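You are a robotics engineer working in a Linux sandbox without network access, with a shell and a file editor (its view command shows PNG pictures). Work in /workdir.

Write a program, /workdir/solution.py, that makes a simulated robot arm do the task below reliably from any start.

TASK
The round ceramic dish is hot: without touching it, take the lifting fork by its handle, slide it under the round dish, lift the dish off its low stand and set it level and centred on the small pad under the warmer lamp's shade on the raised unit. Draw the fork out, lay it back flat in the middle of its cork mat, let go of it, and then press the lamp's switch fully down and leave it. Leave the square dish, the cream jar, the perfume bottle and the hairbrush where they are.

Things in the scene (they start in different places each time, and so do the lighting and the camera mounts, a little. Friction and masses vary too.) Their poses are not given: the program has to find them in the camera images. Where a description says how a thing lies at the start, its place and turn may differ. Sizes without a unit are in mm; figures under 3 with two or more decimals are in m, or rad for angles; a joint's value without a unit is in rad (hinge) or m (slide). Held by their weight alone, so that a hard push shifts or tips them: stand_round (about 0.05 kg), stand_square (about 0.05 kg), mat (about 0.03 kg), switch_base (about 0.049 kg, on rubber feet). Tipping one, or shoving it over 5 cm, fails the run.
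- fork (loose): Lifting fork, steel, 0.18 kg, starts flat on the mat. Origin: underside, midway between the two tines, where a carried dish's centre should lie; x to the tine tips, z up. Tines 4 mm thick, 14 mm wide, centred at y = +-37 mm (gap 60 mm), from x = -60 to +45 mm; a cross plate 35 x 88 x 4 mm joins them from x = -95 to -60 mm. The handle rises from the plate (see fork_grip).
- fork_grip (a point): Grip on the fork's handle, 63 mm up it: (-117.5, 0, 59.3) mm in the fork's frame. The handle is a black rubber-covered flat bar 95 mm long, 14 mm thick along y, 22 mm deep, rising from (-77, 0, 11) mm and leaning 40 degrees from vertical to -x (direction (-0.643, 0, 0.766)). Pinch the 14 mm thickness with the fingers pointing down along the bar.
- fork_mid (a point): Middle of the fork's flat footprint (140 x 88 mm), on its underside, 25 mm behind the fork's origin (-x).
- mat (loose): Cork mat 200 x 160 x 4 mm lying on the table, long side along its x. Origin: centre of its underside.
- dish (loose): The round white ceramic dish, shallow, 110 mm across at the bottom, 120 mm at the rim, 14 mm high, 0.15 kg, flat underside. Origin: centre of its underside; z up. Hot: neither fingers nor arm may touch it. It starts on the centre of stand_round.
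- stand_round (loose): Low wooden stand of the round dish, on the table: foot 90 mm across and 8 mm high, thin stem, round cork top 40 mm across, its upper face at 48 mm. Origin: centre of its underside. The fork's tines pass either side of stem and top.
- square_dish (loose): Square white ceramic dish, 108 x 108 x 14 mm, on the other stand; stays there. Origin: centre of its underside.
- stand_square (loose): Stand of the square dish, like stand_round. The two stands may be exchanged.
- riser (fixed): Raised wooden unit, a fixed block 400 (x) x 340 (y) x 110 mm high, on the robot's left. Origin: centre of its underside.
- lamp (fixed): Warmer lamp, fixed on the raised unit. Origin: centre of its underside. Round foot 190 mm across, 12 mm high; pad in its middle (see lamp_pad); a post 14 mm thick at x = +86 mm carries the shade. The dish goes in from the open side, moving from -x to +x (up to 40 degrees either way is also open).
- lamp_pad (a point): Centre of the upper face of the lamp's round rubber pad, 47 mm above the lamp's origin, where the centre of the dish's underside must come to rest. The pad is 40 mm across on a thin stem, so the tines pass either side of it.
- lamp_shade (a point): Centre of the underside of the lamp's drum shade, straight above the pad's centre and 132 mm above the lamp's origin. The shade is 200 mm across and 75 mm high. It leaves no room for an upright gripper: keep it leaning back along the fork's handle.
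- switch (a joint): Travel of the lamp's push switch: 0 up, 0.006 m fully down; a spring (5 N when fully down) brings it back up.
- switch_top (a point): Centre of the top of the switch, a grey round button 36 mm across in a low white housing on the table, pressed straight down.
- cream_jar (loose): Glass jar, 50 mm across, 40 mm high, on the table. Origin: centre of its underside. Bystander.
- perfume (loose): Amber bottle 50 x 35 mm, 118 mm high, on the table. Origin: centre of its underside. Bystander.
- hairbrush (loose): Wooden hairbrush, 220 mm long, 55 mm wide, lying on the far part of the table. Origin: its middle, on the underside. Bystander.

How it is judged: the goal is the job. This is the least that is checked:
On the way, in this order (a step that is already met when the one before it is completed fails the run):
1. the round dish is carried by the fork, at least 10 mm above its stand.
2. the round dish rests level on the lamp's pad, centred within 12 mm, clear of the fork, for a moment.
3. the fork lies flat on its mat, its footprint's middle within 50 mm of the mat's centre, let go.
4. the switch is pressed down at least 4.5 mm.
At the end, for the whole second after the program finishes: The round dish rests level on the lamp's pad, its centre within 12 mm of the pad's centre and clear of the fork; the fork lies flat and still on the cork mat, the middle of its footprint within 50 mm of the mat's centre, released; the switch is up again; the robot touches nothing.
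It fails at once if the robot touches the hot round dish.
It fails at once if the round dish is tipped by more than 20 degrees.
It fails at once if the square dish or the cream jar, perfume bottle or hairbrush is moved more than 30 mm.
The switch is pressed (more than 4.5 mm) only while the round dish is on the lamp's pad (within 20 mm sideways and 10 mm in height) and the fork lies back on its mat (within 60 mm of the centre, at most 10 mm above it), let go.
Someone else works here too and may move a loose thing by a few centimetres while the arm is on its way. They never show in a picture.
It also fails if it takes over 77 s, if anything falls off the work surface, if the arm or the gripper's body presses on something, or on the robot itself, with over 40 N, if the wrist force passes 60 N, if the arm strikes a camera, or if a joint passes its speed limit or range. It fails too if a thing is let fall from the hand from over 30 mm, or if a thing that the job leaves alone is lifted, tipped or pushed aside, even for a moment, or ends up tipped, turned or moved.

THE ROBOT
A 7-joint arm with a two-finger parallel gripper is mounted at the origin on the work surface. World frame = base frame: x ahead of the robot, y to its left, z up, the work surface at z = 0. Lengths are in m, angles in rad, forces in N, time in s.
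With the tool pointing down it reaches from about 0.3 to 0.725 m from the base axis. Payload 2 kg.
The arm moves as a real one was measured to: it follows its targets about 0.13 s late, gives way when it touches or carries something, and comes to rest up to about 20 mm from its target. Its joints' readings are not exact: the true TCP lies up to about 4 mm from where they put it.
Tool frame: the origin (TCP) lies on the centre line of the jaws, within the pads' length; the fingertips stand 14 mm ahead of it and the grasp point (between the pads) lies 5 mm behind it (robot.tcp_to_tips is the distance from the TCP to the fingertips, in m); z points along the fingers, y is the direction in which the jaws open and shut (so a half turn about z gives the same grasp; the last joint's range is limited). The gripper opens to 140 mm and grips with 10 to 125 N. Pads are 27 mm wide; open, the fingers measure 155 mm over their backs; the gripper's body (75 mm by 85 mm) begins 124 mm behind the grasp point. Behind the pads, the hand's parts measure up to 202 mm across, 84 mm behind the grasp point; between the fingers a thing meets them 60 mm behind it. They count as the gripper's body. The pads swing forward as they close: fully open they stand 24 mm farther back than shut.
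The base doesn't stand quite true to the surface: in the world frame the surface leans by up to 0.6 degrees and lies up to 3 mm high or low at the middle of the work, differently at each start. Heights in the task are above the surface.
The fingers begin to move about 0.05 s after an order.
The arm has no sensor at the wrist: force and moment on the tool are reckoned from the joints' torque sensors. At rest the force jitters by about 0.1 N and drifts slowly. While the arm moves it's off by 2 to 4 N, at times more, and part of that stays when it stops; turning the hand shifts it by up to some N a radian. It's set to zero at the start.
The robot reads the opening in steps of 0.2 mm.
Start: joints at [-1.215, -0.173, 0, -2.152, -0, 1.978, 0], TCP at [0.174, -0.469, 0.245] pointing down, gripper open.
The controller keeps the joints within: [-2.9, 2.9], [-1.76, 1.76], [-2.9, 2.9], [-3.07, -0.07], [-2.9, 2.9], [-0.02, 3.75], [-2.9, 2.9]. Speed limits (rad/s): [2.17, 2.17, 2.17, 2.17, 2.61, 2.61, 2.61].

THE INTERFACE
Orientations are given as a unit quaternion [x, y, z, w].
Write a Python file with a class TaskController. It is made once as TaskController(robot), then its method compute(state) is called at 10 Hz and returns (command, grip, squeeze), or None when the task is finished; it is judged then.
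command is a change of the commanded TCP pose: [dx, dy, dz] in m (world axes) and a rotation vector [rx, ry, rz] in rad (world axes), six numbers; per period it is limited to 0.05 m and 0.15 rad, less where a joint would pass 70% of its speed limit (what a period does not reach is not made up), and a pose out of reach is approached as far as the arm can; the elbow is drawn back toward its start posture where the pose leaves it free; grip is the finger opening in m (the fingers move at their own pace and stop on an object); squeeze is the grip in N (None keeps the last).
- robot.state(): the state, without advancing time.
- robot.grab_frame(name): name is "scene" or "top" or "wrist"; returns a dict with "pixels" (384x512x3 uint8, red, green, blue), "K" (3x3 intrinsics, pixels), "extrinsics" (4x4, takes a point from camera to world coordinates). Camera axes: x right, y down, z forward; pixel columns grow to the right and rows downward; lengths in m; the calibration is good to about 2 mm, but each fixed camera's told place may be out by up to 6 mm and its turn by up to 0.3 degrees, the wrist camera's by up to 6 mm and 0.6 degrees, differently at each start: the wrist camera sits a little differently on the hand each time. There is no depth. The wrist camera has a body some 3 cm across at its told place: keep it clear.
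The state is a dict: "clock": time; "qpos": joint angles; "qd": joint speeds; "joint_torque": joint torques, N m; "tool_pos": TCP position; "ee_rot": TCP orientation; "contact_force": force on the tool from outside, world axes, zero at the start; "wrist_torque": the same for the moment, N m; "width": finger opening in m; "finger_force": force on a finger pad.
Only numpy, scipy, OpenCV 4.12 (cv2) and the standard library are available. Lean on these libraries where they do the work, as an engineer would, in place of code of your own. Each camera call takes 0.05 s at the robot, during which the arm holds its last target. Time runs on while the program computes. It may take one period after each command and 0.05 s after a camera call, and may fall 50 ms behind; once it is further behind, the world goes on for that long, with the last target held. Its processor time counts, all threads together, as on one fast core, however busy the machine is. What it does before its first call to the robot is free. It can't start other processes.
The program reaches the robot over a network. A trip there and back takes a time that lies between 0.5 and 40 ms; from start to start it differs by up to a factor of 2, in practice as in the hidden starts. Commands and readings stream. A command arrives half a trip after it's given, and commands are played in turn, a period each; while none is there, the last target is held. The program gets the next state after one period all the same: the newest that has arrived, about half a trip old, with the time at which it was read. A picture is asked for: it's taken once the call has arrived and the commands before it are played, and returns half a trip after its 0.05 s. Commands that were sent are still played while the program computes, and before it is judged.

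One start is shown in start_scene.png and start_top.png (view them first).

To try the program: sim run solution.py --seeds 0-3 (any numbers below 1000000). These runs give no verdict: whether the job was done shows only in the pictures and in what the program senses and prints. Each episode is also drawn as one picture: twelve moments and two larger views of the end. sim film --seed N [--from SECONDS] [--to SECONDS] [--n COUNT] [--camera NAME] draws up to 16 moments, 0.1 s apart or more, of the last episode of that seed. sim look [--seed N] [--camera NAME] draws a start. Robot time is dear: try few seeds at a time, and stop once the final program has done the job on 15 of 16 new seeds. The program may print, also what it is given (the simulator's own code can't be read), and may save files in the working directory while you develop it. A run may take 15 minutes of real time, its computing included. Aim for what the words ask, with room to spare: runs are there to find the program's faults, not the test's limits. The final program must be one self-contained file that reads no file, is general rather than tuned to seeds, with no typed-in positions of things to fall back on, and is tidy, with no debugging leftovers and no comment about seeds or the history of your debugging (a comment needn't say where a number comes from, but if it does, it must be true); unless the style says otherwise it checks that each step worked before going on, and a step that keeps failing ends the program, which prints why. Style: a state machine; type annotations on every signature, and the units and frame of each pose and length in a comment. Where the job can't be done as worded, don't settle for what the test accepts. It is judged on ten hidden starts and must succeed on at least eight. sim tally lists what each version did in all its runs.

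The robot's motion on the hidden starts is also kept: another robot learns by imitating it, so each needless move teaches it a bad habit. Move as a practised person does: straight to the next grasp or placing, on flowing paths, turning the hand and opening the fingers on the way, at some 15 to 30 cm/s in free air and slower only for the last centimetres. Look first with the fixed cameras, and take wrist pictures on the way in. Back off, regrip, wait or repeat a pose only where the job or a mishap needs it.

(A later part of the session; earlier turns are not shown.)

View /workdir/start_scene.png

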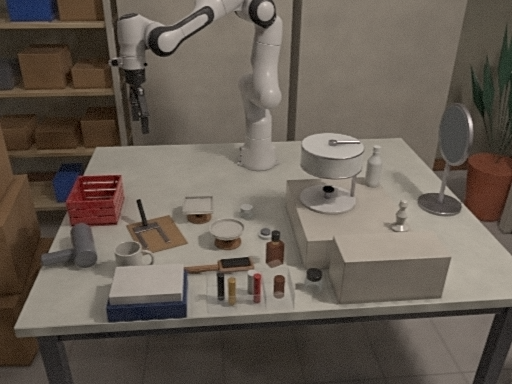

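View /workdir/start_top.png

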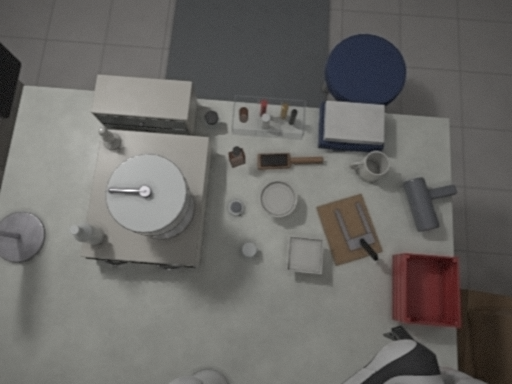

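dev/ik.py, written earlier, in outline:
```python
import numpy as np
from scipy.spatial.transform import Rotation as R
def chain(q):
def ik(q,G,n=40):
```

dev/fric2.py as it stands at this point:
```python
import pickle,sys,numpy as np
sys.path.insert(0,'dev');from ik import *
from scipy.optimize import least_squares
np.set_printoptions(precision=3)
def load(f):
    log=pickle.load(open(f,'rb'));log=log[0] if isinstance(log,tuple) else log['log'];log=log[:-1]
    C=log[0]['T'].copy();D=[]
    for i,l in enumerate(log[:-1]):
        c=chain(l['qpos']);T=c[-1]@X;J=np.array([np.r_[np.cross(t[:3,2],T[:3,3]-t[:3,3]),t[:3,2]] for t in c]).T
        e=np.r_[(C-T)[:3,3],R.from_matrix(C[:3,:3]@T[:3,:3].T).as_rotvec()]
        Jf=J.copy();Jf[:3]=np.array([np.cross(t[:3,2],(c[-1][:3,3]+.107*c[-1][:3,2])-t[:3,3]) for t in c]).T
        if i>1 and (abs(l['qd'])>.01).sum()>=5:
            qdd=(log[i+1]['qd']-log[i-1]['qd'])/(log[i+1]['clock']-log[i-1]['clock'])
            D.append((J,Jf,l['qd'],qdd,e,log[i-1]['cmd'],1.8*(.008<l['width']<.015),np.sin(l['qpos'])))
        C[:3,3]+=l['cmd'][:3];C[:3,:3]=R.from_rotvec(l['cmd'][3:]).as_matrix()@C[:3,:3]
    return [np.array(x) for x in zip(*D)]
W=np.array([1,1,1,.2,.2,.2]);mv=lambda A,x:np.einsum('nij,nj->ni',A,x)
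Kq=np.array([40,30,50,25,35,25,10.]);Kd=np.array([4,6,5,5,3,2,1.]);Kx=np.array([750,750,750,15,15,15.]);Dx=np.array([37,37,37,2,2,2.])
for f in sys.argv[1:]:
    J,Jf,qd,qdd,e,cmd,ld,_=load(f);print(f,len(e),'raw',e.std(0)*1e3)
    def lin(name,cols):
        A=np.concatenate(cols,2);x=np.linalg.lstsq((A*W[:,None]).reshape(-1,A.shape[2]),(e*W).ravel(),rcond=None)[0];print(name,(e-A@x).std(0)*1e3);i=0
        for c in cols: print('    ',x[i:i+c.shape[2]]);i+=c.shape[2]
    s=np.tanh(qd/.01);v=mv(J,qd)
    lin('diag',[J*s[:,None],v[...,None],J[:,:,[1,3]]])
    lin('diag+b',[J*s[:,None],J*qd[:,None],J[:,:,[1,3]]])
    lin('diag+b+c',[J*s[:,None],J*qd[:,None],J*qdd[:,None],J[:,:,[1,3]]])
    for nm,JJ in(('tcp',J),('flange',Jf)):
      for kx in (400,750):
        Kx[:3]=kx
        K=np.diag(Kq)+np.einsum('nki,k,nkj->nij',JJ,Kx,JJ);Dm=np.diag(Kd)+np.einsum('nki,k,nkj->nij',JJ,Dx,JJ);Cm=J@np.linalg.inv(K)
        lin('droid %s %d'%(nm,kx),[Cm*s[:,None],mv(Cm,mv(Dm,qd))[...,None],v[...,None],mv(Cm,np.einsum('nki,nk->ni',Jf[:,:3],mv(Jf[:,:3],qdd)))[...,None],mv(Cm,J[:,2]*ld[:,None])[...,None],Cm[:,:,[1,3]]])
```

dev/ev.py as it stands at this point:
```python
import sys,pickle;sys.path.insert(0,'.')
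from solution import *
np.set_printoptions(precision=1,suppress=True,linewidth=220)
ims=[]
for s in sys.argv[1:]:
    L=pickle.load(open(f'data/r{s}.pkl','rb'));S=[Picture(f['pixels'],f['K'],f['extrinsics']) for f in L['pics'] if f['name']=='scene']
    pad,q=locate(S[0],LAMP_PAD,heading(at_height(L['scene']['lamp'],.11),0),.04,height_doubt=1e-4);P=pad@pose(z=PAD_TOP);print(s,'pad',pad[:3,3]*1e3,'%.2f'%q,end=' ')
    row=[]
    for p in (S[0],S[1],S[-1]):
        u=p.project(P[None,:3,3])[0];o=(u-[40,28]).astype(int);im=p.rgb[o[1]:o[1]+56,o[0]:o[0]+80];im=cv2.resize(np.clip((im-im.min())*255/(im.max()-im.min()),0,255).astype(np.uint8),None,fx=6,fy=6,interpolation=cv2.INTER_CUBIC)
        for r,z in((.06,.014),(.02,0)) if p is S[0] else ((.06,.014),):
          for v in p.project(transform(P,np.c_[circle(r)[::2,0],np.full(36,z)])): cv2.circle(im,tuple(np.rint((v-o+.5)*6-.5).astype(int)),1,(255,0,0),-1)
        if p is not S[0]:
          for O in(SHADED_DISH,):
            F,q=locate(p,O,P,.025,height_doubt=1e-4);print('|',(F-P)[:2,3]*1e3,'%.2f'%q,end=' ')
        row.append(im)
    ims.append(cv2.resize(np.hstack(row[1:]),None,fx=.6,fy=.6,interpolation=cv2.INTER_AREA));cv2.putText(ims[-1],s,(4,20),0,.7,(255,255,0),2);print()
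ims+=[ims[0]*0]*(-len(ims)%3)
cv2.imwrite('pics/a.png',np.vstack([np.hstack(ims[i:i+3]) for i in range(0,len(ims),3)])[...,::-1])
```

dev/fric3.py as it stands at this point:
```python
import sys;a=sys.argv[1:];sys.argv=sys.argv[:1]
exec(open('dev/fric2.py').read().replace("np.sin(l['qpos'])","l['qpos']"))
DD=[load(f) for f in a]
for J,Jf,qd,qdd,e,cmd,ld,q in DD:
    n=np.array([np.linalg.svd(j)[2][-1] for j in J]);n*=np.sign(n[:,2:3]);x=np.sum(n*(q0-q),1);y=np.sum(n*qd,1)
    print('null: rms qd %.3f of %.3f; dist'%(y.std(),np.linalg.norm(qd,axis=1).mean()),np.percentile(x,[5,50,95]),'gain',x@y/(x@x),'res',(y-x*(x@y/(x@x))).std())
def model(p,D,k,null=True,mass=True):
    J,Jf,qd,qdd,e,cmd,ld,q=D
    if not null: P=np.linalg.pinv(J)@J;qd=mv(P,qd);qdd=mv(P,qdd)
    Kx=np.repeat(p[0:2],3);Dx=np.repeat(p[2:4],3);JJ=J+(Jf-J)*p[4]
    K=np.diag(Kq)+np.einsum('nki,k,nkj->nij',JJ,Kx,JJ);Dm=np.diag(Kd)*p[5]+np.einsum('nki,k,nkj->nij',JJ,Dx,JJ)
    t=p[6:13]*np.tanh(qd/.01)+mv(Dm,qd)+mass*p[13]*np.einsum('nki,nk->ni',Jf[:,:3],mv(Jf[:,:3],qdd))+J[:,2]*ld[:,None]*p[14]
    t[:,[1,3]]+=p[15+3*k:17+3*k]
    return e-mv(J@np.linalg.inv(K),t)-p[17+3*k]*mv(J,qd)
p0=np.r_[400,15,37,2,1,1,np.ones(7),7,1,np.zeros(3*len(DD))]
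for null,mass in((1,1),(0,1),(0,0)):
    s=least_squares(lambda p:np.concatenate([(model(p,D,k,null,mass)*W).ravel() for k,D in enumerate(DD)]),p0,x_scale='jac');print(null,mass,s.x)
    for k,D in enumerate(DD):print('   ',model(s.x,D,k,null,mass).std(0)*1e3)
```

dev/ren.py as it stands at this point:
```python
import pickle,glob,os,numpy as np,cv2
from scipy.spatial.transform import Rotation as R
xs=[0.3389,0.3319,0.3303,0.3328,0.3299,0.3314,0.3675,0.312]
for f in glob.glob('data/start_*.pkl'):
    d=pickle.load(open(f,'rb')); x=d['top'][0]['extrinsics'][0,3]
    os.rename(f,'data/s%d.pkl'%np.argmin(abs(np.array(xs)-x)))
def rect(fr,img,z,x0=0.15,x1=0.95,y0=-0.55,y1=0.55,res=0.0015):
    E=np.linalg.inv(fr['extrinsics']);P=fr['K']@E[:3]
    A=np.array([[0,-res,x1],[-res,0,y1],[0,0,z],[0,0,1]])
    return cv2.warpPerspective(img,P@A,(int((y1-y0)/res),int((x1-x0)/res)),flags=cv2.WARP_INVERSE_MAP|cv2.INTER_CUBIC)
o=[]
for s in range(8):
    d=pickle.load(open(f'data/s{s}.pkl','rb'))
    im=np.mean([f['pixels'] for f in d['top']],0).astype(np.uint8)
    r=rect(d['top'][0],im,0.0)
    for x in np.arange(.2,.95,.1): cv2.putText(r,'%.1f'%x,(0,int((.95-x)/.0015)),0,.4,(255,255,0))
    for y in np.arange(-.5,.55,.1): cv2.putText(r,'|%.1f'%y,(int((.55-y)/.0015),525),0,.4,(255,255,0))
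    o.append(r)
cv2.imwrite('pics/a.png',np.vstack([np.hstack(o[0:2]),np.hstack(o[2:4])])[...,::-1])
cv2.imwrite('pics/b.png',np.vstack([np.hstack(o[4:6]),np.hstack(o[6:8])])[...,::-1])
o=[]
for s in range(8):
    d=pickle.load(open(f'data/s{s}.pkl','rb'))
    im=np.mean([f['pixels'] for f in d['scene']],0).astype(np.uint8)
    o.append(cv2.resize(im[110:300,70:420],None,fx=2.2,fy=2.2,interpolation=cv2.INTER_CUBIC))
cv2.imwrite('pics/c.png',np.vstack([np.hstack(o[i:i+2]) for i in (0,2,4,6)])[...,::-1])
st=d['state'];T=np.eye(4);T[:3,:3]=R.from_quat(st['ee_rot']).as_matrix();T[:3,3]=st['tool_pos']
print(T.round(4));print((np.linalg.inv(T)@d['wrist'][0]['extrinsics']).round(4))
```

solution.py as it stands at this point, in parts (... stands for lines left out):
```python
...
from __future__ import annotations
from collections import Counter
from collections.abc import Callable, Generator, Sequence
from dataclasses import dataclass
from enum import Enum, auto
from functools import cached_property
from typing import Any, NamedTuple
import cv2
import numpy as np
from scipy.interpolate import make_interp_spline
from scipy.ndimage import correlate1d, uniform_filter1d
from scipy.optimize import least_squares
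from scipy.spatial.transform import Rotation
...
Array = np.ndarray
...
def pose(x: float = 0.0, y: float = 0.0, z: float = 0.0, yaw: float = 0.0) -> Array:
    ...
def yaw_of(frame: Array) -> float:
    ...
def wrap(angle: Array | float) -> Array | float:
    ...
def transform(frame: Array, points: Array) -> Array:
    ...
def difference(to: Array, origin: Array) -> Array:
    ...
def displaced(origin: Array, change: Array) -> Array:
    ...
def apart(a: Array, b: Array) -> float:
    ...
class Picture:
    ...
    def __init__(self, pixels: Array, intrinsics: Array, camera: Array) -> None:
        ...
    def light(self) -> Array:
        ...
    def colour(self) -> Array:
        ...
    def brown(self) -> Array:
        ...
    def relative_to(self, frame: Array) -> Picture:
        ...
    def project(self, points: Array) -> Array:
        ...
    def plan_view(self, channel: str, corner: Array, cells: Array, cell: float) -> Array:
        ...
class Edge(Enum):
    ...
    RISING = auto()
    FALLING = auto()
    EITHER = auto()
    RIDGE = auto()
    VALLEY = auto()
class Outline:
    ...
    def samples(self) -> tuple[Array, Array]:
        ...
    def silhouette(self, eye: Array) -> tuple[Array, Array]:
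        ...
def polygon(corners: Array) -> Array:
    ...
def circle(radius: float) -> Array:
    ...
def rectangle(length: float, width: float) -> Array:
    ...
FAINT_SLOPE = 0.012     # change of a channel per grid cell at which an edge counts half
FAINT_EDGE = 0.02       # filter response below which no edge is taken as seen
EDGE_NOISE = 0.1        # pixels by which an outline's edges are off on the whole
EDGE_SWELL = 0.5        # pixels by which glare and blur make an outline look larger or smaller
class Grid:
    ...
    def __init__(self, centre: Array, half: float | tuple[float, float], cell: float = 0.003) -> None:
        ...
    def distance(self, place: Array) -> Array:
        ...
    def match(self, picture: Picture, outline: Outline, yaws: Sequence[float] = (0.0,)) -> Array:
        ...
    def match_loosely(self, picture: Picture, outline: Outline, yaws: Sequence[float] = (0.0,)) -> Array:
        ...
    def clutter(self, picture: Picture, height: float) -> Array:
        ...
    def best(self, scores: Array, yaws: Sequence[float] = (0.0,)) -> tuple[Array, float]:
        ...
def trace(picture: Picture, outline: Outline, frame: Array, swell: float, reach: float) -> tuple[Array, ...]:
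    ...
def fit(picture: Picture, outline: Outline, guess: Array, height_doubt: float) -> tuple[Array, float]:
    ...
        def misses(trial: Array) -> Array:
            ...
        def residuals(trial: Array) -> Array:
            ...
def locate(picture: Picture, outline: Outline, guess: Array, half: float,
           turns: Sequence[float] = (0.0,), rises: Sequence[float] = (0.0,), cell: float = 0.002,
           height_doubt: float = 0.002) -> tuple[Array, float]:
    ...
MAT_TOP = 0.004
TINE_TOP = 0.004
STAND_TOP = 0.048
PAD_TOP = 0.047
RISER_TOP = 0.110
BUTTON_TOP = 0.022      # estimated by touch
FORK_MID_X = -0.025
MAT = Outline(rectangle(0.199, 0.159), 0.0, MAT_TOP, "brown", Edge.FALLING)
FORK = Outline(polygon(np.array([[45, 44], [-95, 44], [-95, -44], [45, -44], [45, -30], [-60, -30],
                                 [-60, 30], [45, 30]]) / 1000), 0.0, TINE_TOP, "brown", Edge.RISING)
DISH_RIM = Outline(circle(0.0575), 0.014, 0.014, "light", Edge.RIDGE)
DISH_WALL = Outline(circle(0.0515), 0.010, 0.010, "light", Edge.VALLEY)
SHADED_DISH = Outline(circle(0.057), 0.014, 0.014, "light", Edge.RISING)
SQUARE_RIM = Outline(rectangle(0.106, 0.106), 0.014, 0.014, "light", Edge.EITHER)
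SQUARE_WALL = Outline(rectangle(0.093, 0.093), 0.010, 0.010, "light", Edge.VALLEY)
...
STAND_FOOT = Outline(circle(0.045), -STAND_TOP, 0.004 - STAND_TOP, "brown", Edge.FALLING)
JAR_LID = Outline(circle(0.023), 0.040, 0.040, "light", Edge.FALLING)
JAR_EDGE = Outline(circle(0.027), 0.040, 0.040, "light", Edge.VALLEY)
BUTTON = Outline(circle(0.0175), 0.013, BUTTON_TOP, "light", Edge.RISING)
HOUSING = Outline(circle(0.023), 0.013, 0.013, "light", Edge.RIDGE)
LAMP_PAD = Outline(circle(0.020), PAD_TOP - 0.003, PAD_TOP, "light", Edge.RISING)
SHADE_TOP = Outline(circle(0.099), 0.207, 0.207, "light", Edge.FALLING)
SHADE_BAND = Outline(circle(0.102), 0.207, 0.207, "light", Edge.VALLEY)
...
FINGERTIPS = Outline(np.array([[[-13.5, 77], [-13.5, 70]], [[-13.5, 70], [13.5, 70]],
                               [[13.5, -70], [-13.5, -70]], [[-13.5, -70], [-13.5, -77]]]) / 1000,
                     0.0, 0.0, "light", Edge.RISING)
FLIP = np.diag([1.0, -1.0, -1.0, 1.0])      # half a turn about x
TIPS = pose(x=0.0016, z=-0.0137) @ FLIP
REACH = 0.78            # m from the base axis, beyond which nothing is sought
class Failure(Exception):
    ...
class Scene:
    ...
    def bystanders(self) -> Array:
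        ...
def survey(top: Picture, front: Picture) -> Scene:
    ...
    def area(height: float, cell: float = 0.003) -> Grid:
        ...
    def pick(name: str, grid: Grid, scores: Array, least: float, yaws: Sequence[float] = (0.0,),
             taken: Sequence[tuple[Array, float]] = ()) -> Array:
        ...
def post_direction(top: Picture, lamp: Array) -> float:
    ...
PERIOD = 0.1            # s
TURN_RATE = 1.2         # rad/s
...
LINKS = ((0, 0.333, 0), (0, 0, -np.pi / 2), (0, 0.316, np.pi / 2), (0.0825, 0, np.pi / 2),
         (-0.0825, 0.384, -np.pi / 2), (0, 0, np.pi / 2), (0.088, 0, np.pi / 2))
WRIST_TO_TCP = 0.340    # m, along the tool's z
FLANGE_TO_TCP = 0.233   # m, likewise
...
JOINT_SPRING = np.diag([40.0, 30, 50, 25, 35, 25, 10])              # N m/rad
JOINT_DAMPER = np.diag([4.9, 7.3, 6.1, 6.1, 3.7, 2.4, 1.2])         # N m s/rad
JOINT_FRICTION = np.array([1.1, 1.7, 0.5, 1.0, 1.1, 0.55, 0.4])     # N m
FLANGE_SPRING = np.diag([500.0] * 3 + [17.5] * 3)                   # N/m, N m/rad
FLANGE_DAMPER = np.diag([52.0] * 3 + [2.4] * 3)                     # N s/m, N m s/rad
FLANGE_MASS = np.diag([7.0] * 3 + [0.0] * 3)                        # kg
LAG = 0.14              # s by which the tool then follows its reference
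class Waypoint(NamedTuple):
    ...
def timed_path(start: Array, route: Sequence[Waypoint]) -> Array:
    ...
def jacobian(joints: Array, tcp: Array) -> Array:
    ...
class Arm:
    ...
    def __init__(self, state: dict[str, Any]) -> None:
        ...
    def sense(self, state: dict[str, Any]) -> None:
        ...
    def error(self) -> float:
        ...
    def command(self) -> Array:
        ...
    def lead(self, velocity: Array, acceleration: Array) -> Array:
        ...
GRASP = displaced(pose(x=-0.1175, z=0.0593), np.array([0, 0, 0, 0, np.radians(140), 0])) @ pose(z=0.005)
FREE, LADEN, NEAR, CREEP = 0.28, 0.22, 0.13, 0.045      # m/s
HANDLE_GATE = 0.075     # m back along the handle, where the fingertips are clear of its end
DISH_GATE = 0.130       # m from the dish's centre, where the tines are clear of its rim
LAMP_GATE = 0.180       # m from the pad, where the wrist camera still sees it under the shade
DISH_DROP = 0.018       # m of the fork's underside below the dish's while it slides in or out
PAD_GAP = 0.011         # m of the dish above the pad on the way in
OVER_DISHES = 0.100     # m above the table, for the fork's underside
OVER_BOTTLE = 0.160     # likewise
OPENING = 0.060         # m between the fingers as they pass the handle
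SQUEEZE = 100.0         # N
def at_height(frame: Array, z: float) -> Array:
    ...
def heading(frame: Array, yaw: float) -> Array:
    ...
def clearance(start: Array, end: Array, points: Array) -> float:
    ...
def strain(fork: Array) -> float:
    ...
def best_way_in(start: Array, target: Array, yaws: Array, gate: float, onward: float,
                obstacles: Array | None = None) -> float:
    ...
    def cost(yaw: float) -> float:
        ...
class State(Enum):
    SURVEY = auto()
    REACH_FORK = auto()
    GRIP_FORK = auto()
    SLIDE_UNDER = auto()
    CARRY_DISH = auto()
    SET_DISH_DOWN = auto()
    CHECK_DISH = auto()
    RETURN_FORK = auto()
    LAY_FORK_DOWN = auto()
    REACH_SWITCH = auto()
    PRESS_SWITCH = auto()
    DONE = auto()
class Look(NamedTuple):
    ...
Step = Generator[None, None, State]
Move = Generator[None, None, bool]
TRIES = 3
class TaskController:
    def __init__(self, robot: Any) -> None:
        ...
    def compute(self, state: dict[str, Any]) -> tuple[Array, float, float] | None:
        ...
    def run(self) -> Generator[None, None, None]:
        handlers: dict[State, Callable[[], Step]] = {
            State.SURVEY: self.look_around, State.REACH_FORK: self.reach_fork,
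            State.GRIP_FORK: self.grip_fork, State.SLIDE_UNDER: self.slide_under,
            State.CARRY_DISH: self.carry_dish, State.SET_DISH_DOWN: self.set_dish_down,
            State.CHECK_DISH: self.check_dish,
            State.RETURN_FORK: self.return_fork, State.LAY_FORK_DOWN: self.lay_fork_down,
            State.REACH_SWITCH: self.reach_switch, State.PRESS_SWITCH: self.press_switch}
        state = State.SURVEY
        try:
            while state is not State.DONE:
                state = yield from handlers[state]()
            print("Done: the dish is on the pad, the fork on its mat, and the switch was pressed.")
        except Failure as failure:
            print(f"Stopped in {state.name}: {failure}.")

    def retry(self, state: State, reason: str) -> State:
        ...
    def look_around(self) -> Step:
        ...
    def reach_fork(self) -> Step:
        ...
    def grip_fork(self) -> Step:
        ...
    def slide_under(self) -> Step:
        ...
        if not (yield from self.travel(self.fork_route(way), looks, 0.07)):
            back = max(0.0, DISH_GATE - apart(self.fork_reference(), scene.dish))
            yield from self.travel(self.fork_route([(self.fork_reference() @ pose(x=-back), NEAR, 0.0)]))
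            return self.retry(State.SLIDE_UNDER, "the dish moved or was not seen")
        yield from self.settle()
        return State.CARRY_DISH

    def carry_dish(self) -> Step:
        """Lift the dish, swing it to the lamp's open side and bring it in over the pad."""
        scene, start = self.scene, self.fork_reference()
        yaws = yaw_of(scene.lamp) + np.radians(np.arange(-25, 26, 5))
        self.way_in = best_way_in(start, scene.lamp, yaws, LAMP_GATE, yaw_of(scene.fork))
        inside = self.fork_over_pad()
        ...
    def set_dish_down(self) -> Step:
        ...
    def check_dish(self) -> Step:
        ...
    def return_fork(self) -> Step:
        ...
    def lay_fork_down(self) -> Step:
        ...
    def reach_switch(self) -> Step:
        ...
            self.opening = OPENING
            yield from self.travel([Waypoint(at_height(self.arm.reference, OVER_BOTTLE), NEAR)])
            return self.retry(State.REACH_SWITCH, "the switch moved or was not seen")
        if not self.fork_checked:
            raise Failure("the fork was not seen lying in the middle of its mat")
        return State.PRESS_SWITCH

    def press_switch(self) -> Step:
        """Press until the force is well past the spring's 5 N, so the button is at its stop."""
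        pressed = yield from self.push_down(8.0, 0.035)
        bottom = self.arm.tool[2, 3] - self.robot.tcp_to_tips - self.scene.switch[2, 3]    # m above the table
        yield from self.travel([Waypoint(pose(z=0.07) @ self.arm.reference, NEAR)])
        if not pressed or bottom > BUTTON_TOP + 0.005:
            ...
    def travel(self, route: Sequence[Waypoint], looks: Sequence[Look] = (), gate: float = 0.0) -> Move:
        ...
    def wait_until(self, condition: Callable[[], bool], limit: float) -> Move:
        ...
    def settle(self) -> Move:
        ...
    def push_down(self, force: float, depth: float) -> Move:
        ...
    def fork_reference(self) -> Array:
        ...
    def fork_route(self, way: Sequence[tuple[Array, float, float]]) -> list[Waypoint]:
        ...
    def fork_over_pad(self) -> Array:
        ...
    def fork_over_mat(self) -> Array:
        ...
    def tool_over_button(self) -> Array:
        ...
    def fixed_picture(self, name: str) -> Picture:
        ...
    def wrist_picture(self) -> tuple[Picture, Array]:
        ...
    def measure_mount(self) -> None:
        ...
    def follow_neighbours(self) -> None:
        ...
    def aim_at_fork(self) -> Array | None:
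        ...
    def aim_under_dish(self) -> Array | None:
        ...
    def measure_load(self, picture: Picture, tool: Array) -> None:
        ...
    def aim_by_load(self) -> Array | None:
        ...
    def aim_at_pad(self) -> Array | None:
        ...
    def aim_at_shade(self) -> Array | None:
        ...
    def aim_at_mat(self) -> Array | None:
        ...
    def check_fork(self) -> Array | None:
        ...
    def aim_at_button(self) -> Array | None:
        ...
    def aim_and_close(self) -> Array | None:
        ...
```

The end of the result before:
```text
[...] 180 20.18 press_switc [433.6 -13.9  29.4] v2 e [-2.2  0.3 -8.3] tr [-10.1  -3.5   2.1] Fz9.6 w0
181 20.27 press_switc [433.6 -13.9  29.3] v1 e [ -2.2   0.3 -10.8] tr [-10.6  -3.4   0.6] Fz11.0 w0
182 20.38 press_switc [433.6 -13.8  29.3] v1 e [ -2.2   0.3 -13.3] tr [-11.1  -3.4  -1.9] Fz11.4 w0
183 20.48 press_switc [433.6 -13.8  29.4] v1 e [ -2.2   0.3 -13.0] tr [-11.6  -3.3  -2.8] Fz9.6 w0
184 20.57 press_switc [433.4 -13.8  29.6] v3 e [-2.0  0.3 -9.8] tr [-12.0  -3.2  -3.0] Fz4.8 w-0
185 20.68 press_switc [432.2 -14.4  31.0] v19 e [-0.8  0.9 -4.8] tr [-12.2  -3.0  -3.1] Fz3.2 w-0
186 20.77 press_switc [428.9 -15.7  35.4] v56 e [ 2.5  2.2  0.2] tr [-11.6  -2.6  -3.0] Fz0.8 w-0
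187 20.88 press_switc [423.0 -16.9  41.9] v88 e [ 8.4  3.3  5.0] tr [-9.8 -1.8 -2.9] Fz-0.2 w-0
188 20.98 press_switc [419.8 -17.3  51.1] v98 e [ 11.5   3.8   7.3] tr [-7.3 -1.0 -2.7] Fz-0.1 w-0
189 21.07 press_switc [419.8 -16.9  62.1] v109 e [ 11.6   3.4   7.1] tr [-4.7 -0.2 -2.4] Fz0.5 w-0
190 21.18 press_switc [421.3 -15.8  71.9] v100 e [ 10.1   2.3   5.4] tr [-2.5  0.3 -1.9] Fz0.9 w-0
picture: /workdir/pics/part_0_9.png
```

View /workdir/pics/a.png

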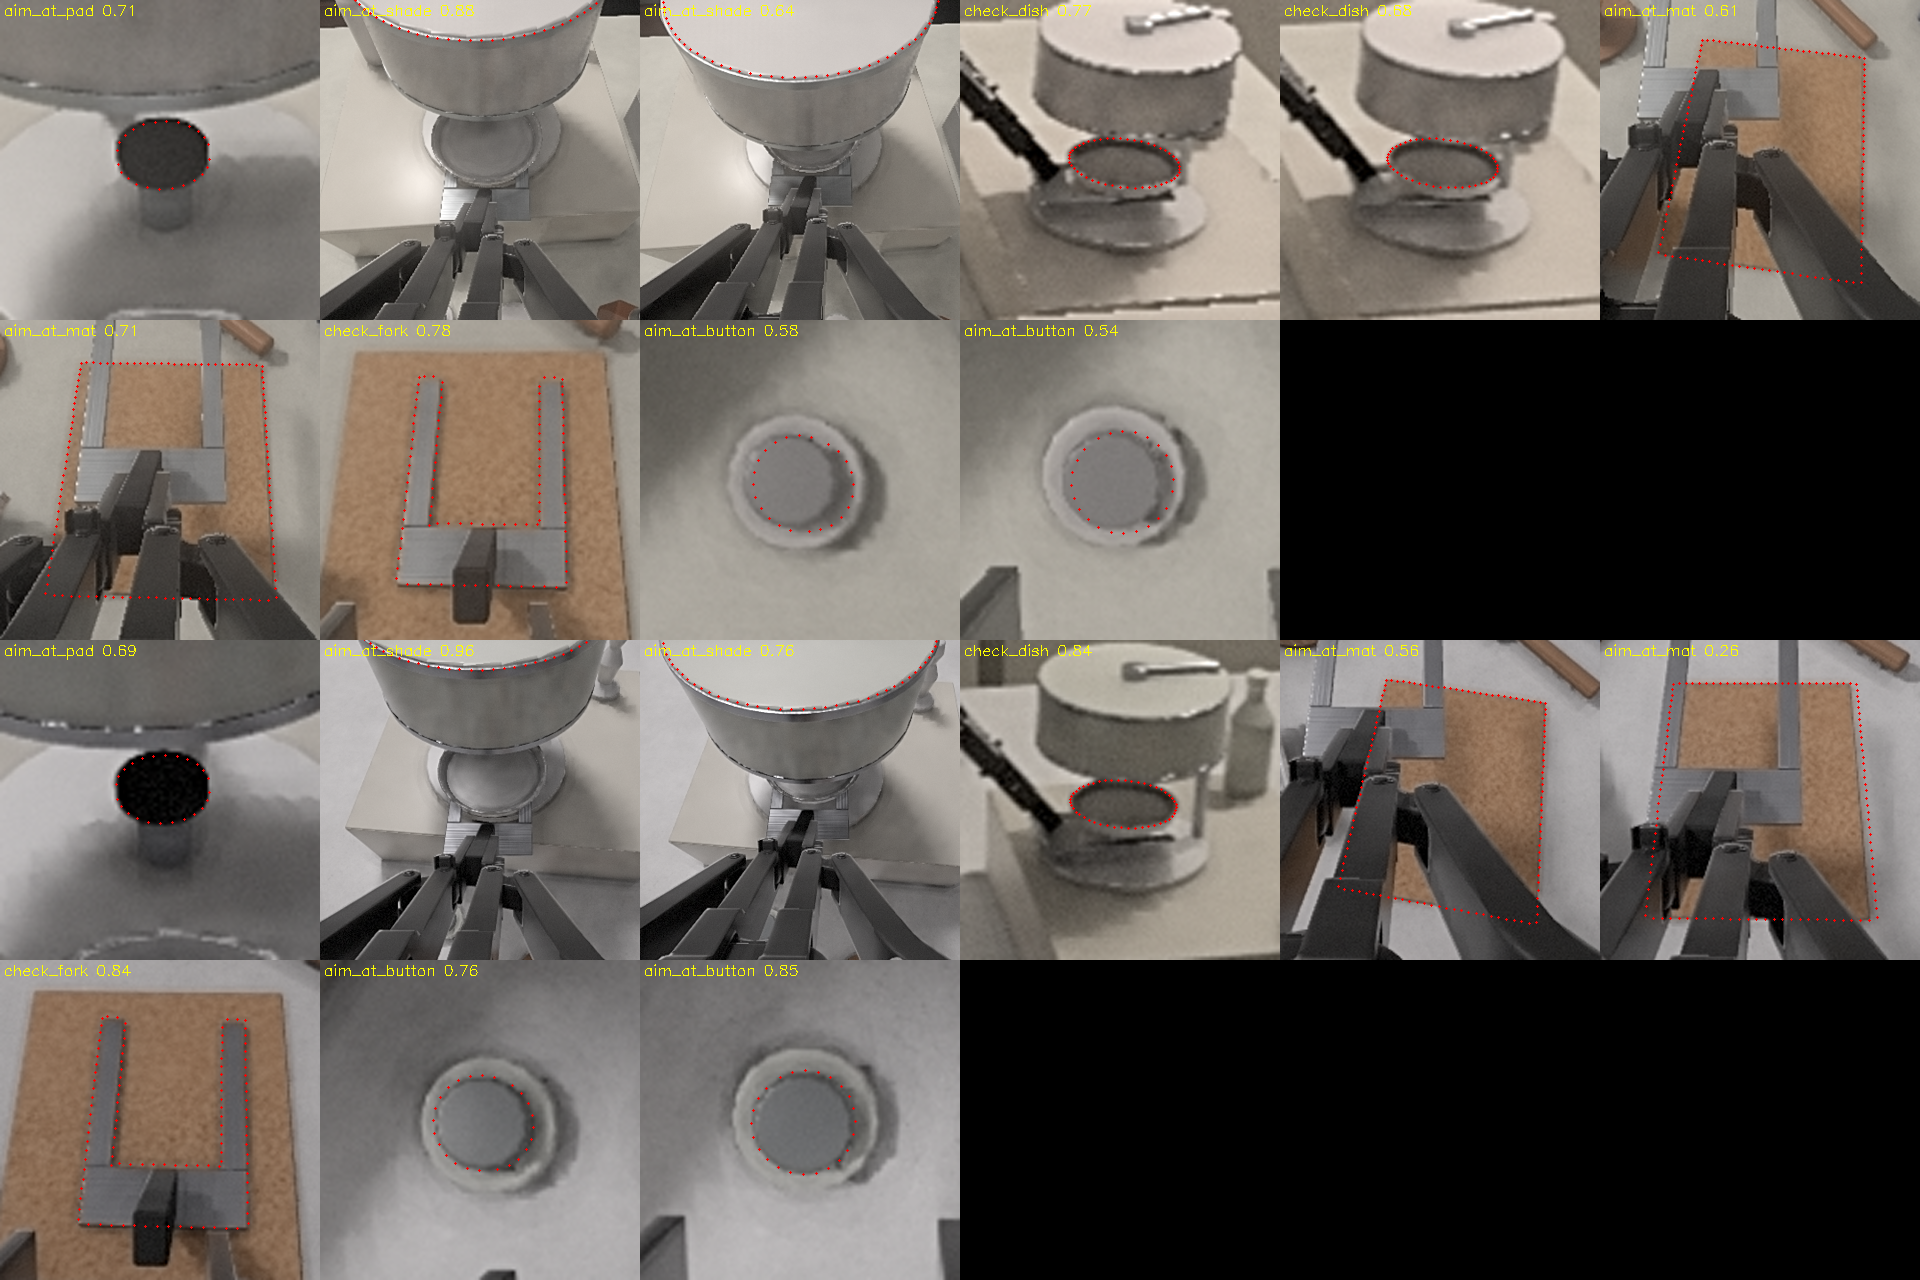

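```bash
cd /workdir; cat > dev/fric5.py <<'E'
import pickle,sys,numpy as np
sys.path.insert(0,'dev');from ik import *
from scipy.optimize import least_squares
np.set_printoptions(precision=3)
mv=lambda A,x:np.einsum('nij,nj->ni',A,x);tv=lambda A,x:np.einsum('nji,nj->ni',A,x)
def load(f):
    log=pickle.load(open(f,'rb'))['log'][:-1];C=log[0]['T'].copy();D=[]
    for i,l in enumerate(log[:-1]):
        c=chain(l['qpos']);T=c[-1]@X
        def jac(p,n=7):
            J=np.array([np.r_[np.cross(t[:3,2],p-t[:3,3]),t[:3,2]] for t in c]).T;J[:,n:]=0;return J
        e=np.r_[(C-T)[:3,3],R.from_matrix(C[:3,:3]@T[:3,:3].T).as_rotvec()];dt=log[i+1]['clock']-log[i-1]['clock']
        if i>1 and dt<.21 and l['T'][2,3]>.066:
            D.append((jac(T[:3,3]),jac(c[-1][:3,3]+.107*c[-1][:3,2]),jac(c[3][:3,3],3),jac(c[4][:3,3],4),l['qd'],(log[i+1]['qd']-log[i-1]['qd'])/dt,e,1.8*(.008<l['width']<.015)+1.5*(l['tag']=='carry_dish' and l['T'][2,3]>.105),l['qpos'],(log[i-1]['cmd']+l['cmd'])*5))
        C[:3,3]+=l['cmd'][:3];C[:3,:3]=R.from_rotvec(l['cmd'][3:]).as_matrix()@C[:3,:3]
    return [np.array(x) for x in zip(*D)]
DD=[load(f'data/r{s}.pkl') for s in sys.argv[1:]];W=np.array([1,1,1,.2,.2,.2])
A=[np.concatenate(x) for x in zip(*DD)];J,qd,q=A[0],A[4],A[8];v=mv(J,qd)
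def wp(w): Wi=np.diag(w);return Wi@J.transpose(0,2,1)@np.linalg.inv(J@Wi@J.transpose(0,2,1))
N=np.eye(7)-np.linalg.pinv(J)@J
print('qd err pinv',(qd-mv(wp(np.ones(7)),v)).std(0))
s=least_squares(lambda p:(qd-mv(wp(np.exp(np.r_[0,p[:6]])),v)-p[6]*mv(N,q0-q)).ravel(),np.zeros(7));print(np.exp(s.x[:6]),s.x[6],s.fun.reshape(-1,7).std(0))
Kq=np.array([40,30,50,25,35,25,10.]);Kd=np.array([4,6,5,5,3,2,1.])
def model(p,D,k,null,full):
    J,Jf,Je,Jw,qd,qdd,e,ld,q,_=D
    if not null: P=np.linalg.pinv(J)@J;qd=mv(P,qd);qdd=mv(P,qdd)
    K=np.diag(Kq*np.exp(p[19:26]*(full>1)))+np.einsum('nki,k,nkj->nij',Jf,np.repeat(p[0:2],3),Jf)
    t=p[6:13]*np.tanh(qd/.012)+Kd*p[5]*qd*np.exp(p[26:33]*(full>1))+tv(Jf,np.repeat(p[2:4],3)*mv(Jf,qd))+p[13]*tv(Jf[:,:3],mv(Jf[:,:3],qdd))+J[:,2]*ld[:,None]*p[14]
    if full:t+=p[15]*tv(Je[:,:3],mv(Je[:,:3],qdd))+p[16]*tv(Jw[:,:3],mv(Jw[:,:3],qdd))+p[17]*qdd
    t[:,[1,3]]+=p[33+3*k:35+3*k]
    return e-mv(J@np.linalg.inv(K),t)-p[35+3*k]*mv(J,qd)
p0=np.r_[400,15,37,2,1,1,np.ones(7),7,1,np.zeros(18),np.zeros(3*len(DD))]
for null,full in((0,0),(0,1),(1,1),(0,2),(1,2)):
    s=least_squares(lambda p:np.r_[np.concatenate([(model(p,D,k,null,full)*W).ravel() for k,D in enumerate(DD)]),p[19:33]*.01,p[35::3]*.3],p0,x_scale=np.maximum(abs(p0),.1),max_nfev=15);print(null,full,s.x[:18],np.exp(s.x[19:33]) if full>1 else '',s.x[35::3])
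    print('   ',np.vstack([model(s.x,D,k,null,full) for k,D in enumerate(DD)]).std(0)*1e3)
E
python3 dev/fric5.py 4 6 9 14 17 3
cat > dev/pi.py <<'E'
import pickle,sys,numpy as np
from scipy import signal as sg
Ds=[]
b,a,_=sg.cont2discrete(([88],[1,14,88]),.1,'foh');b=np.r_[0,b[0]];b=np.convolve(b,[.7,.3])
for s in sys.argv[1:]:
    log=pickle.load(open(f'data/r{s}.pkl','rb'))['log'];n=next(i for i,l in enumerate(log) if l['tag']=='press_switch')
    tr=np.array([l['trim'][:3] for l in log[:n]]);e=np.diff(tr,axis=0,prepend=0)/.22;Ds.append(e+sg.lfilter(b,a,tr,axis=0))
for I in(.08,.12,.16,.22,.3):
    o=[]
    for P,D in((0,0),(.3,0),(.6,0),(.3,.3),(.5,.5),(.8,.8),(.5,1)):
        cb=np.array([I+P+D,-P-2*D,D]);ca=np.array([1,-1.]);num=np.convolve(a,ca);den=np.convolve(b,cb);den[:len(num)]+=num
        e=np.vstack([sg.lfilter(num,den,d,axis=0) for d in Ds]);w,h=sg.freqz(num,den);o.append('P%.1f D%.1f %.2f/%.1f S%.2f'%(P,D,e.std()*1e3,np.percentile(abs(e),99)*1e3,abs(h).max()))
    print(I,' | '.join(o))
E
python3 dev/pi.py 6 9 14 17 3
```

```text
qd err pinv [0.078 0.006 0.079 0.002 0.021 0.013 0.014]
[ 0.864  0.562  0.223  0.903 11.96   0.726] -0.06823354063965222 [0.07  0.005 0.071 0.002 0.017 0.012 0.01 ]
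0 0 [ 666.308   32.809   83.159    5.754 -584.96     1.498    1.248    2.015    1.132    1.302    1.109    0.625    0.553   10.741    2.364  -28.451    8.334  -39.847]  [-0.006 -0.005  0.006 -0.003 -0.003 -0.004]
    [ 3.288  3.392  3.168  9.507  6.901 13.639]
0 1 [  565.982    26.881    67.929     4.589 -6555.368     1.372     1.013     1.662     1.095     1.211     1.104     0.607     0.48      2.856     1.959    15.268     4.931     0.143]  [0.001 0.002 0.012 0.004 0.004 0.003]
    [ 2.923  3.205  2.657  8.255  6.806 13.115]
1 1 [ 474.669   24.693   54.662    4.326 1263.183    1.325    2.148    1.642    0.604    1.115    1.244    0.669    0.489    2.398    1.708   13.172    4.475    0.141]  [-0.002 -0.001  0.009  0.     0.    -0.001]
    [ 2.779  2.702  2.568  7.999  5.757 12.833]
0 2 [ 254.392   16.841   26.206    3.023 -288.845    1.446    0.741    1.001    0.799    0.539    0.863    0.3      0.431    1.299    1.048    8.126    3.593    0.107] [2.719 0.836 1.644 0.51  0.863 0.546 1.114 2.674 0.738 1.982 0.513 0.865 0.582 0.989] [-0.003 -0.001  0.008  0.    -0.    -0.002]
    [ 2.833  3.052  2.527  8.28   6.488 13.116]
1 2 [284.994  17.273  29.131   3.129 -96.54    1.405   1.565   1.217   0.526   0.593   1.232   0.372   0.457   1.416   1.144   8.875   3.608   0.113] [1.625 0.892 1.471 0.555 1.087 0.665 1.168 2.    0.785 1.434 0.583 1.027 0.709 1.046] [-0.003 -0.002  0.008 -0.    -0.    -0.002]
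    [ 2.715  2.592  2.467  8.06   5.562 12.866]
0.08 P0.0 D0.0 2.38/7.5 S1.18 | P0.3 D0.0 2.11/6.7 S1.26 | P0.6 D0.0 1.97/6.5 S1.54 | P0.3 D0.3 2.05/6.5 S1.29 | P0.5 D0.5 1.93/6.4 S1.55 | P0.8 D0.8 1.84/6.0 S2.22 | P0.5 D1.0 1.89/6.1 S1.99
0.12 P0.0 D0.0 2.28/7.4 S1.28 | P0.3 D0.0 2.03/6.7 S1.31 | P0.6 D0.0 1.91/6.5 S1.60 | P0.3 D0.3 1.96/6.4 S1.31 | P0.5 D0.5 1.84/6.0 S1.57 | P0.8 D0.8 1.77/5.8 S2.26 | P0.5 D1.0 1.80/5.8 S2.01
0.16 P0.0 D0.0 2.23/7.5 S1.39 | P0.3 D0.0 2.00/6.8 S1.38 | P0.6 D0.0 1.89/6.6 S1.67 | P0.3 D0.3 1.92/6.6 S1.33 | P0.5 D0.5 1.81/6.0 S1.60 | P0.8 D0.8 1.74/5.8 S2.30 | P0.5 D1.0 1.76/5.8 S2.03
0.22 P0.0 D0.0 2.20/7.8 S1.59 | P0.3 D0.0 1.99/7.0 S1.51 | P0.6 D0.0 1.90/6.6 S1.80 | P0.3 D0.3 1.89/6.6 S1.37 | P0.5 D0.5 1.79/6.3 S1.64 | P0.8 D0.8 1.73/5.8 S2.37 | P0.5 D1.0 1.73/5.7 S2.07
0.3 P0.0 D0.0 2.22/7.9 S1.93 | P0.3 D0.0 2.01/7.2 S1.74 | P0.6 D0.0 1.94/6.7 S2.04 | P0.3 D0.3 1.89/6.7 S1.46 | P0.5 D0.5 1.79/6.3 S1.71 | P0.8 D0.8 1.75/6.0 S2.47 | P0.5 D1.0 1.71/6.1 S2.12
```

View /workdir/pics/part_0_9.png

```bash
cd /workdir; cat > dev/moved.py <<'E'
# compares the first and last top pictures: what has moved (mm, deg)
import sys,pickle;sys.path.insert(0,'.')
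from solution import *
np.set_printoptions(precision=1,suppress=True,linewidth=250)
ims=[]
for s in sys.argv[1:]:
    L=pickle.load(open(f'data/r{s}.pkl','rb'));g=lambda n:[Picture(f['pixels'],f['K'],f['extrinsics']) for f in L['pics'] if f['name']==n];T,F=g('top'),g('scene');S=survey(T[0],F[0])
    print(s,{k:round(apart(getattr(S,k),L['scene'][k])*1e3) for k in('mat','dish','square','jar','switch')},'fork',round(apart(S.fork,[c for c in L['loc'] if c['who']=='grip_fork'][0]['F'])*1e3))
    G=Grid(pose(.56,-.14,.03),(.24,.37),.0016);v=[G_.plan_view('light',G.corner,G.counts,G.cell) for G_ in(T[0],T[-1])];m=np.nanmedian(v[0]);v=[np.nan_to_num((x-m)*160+150).clip(0,255).astype(np.uint8).T[::-1,::-1] for x in v]
    im=np.ascontiguousarray(np.dstack([v[0],v[1],v[1]]));cv2.putText(im,s,(4,20),0,.7,(255,255,0),2);ims.append(im)
ims+=[ims[0]*0]*(-len(ims)%4);cv2.imwrite('pics/b.png',np.vstack([np.hstack(ims[i:i+4]) for i in range(0,len(ims),4)])[...,::-1])
E
python3 dev/moved.py 4 6 9 14 17 3
```

View /workdir/pics/b.png

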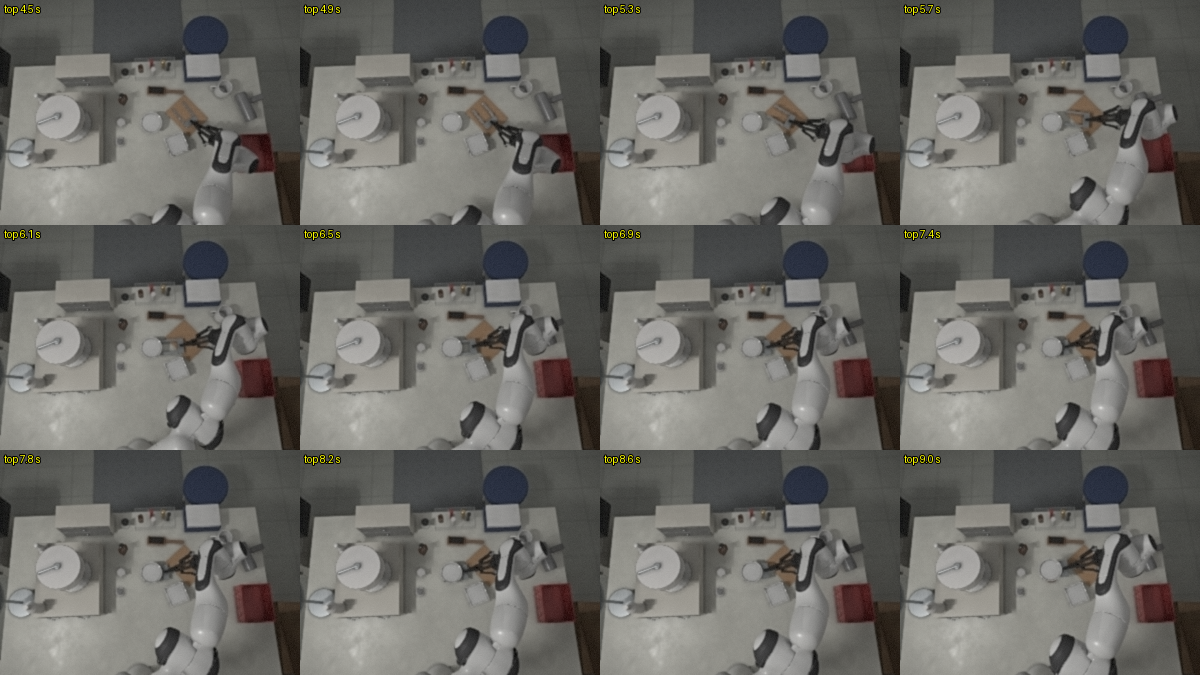

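```text
4 {'mat': 1, 'dish': 2, 'square': 0, 'jar': 0, 'switch': 5} fork 4
6 {'mat': 6, 'dish': 6, 'square': 0, 'jar': 0, 'switch': 7} fork 8
9 {'mat': 8, 'dish': 10, 'square': 0, 'jar': 0, 'switch': 10} fork 9
14 {'mat': 4, 'dish': 5, 'square': 0, 'jar': 0, 'switch': 5} fork 3
17 {'mat': 12, 'dish': 8, 'square': 0, 'jar': 0, 'switch': 8} fork 7
3 {'mat': 8, 'dish': 9, 'square': 0, 'jar': 0, 'switch': 4} fork 10
```

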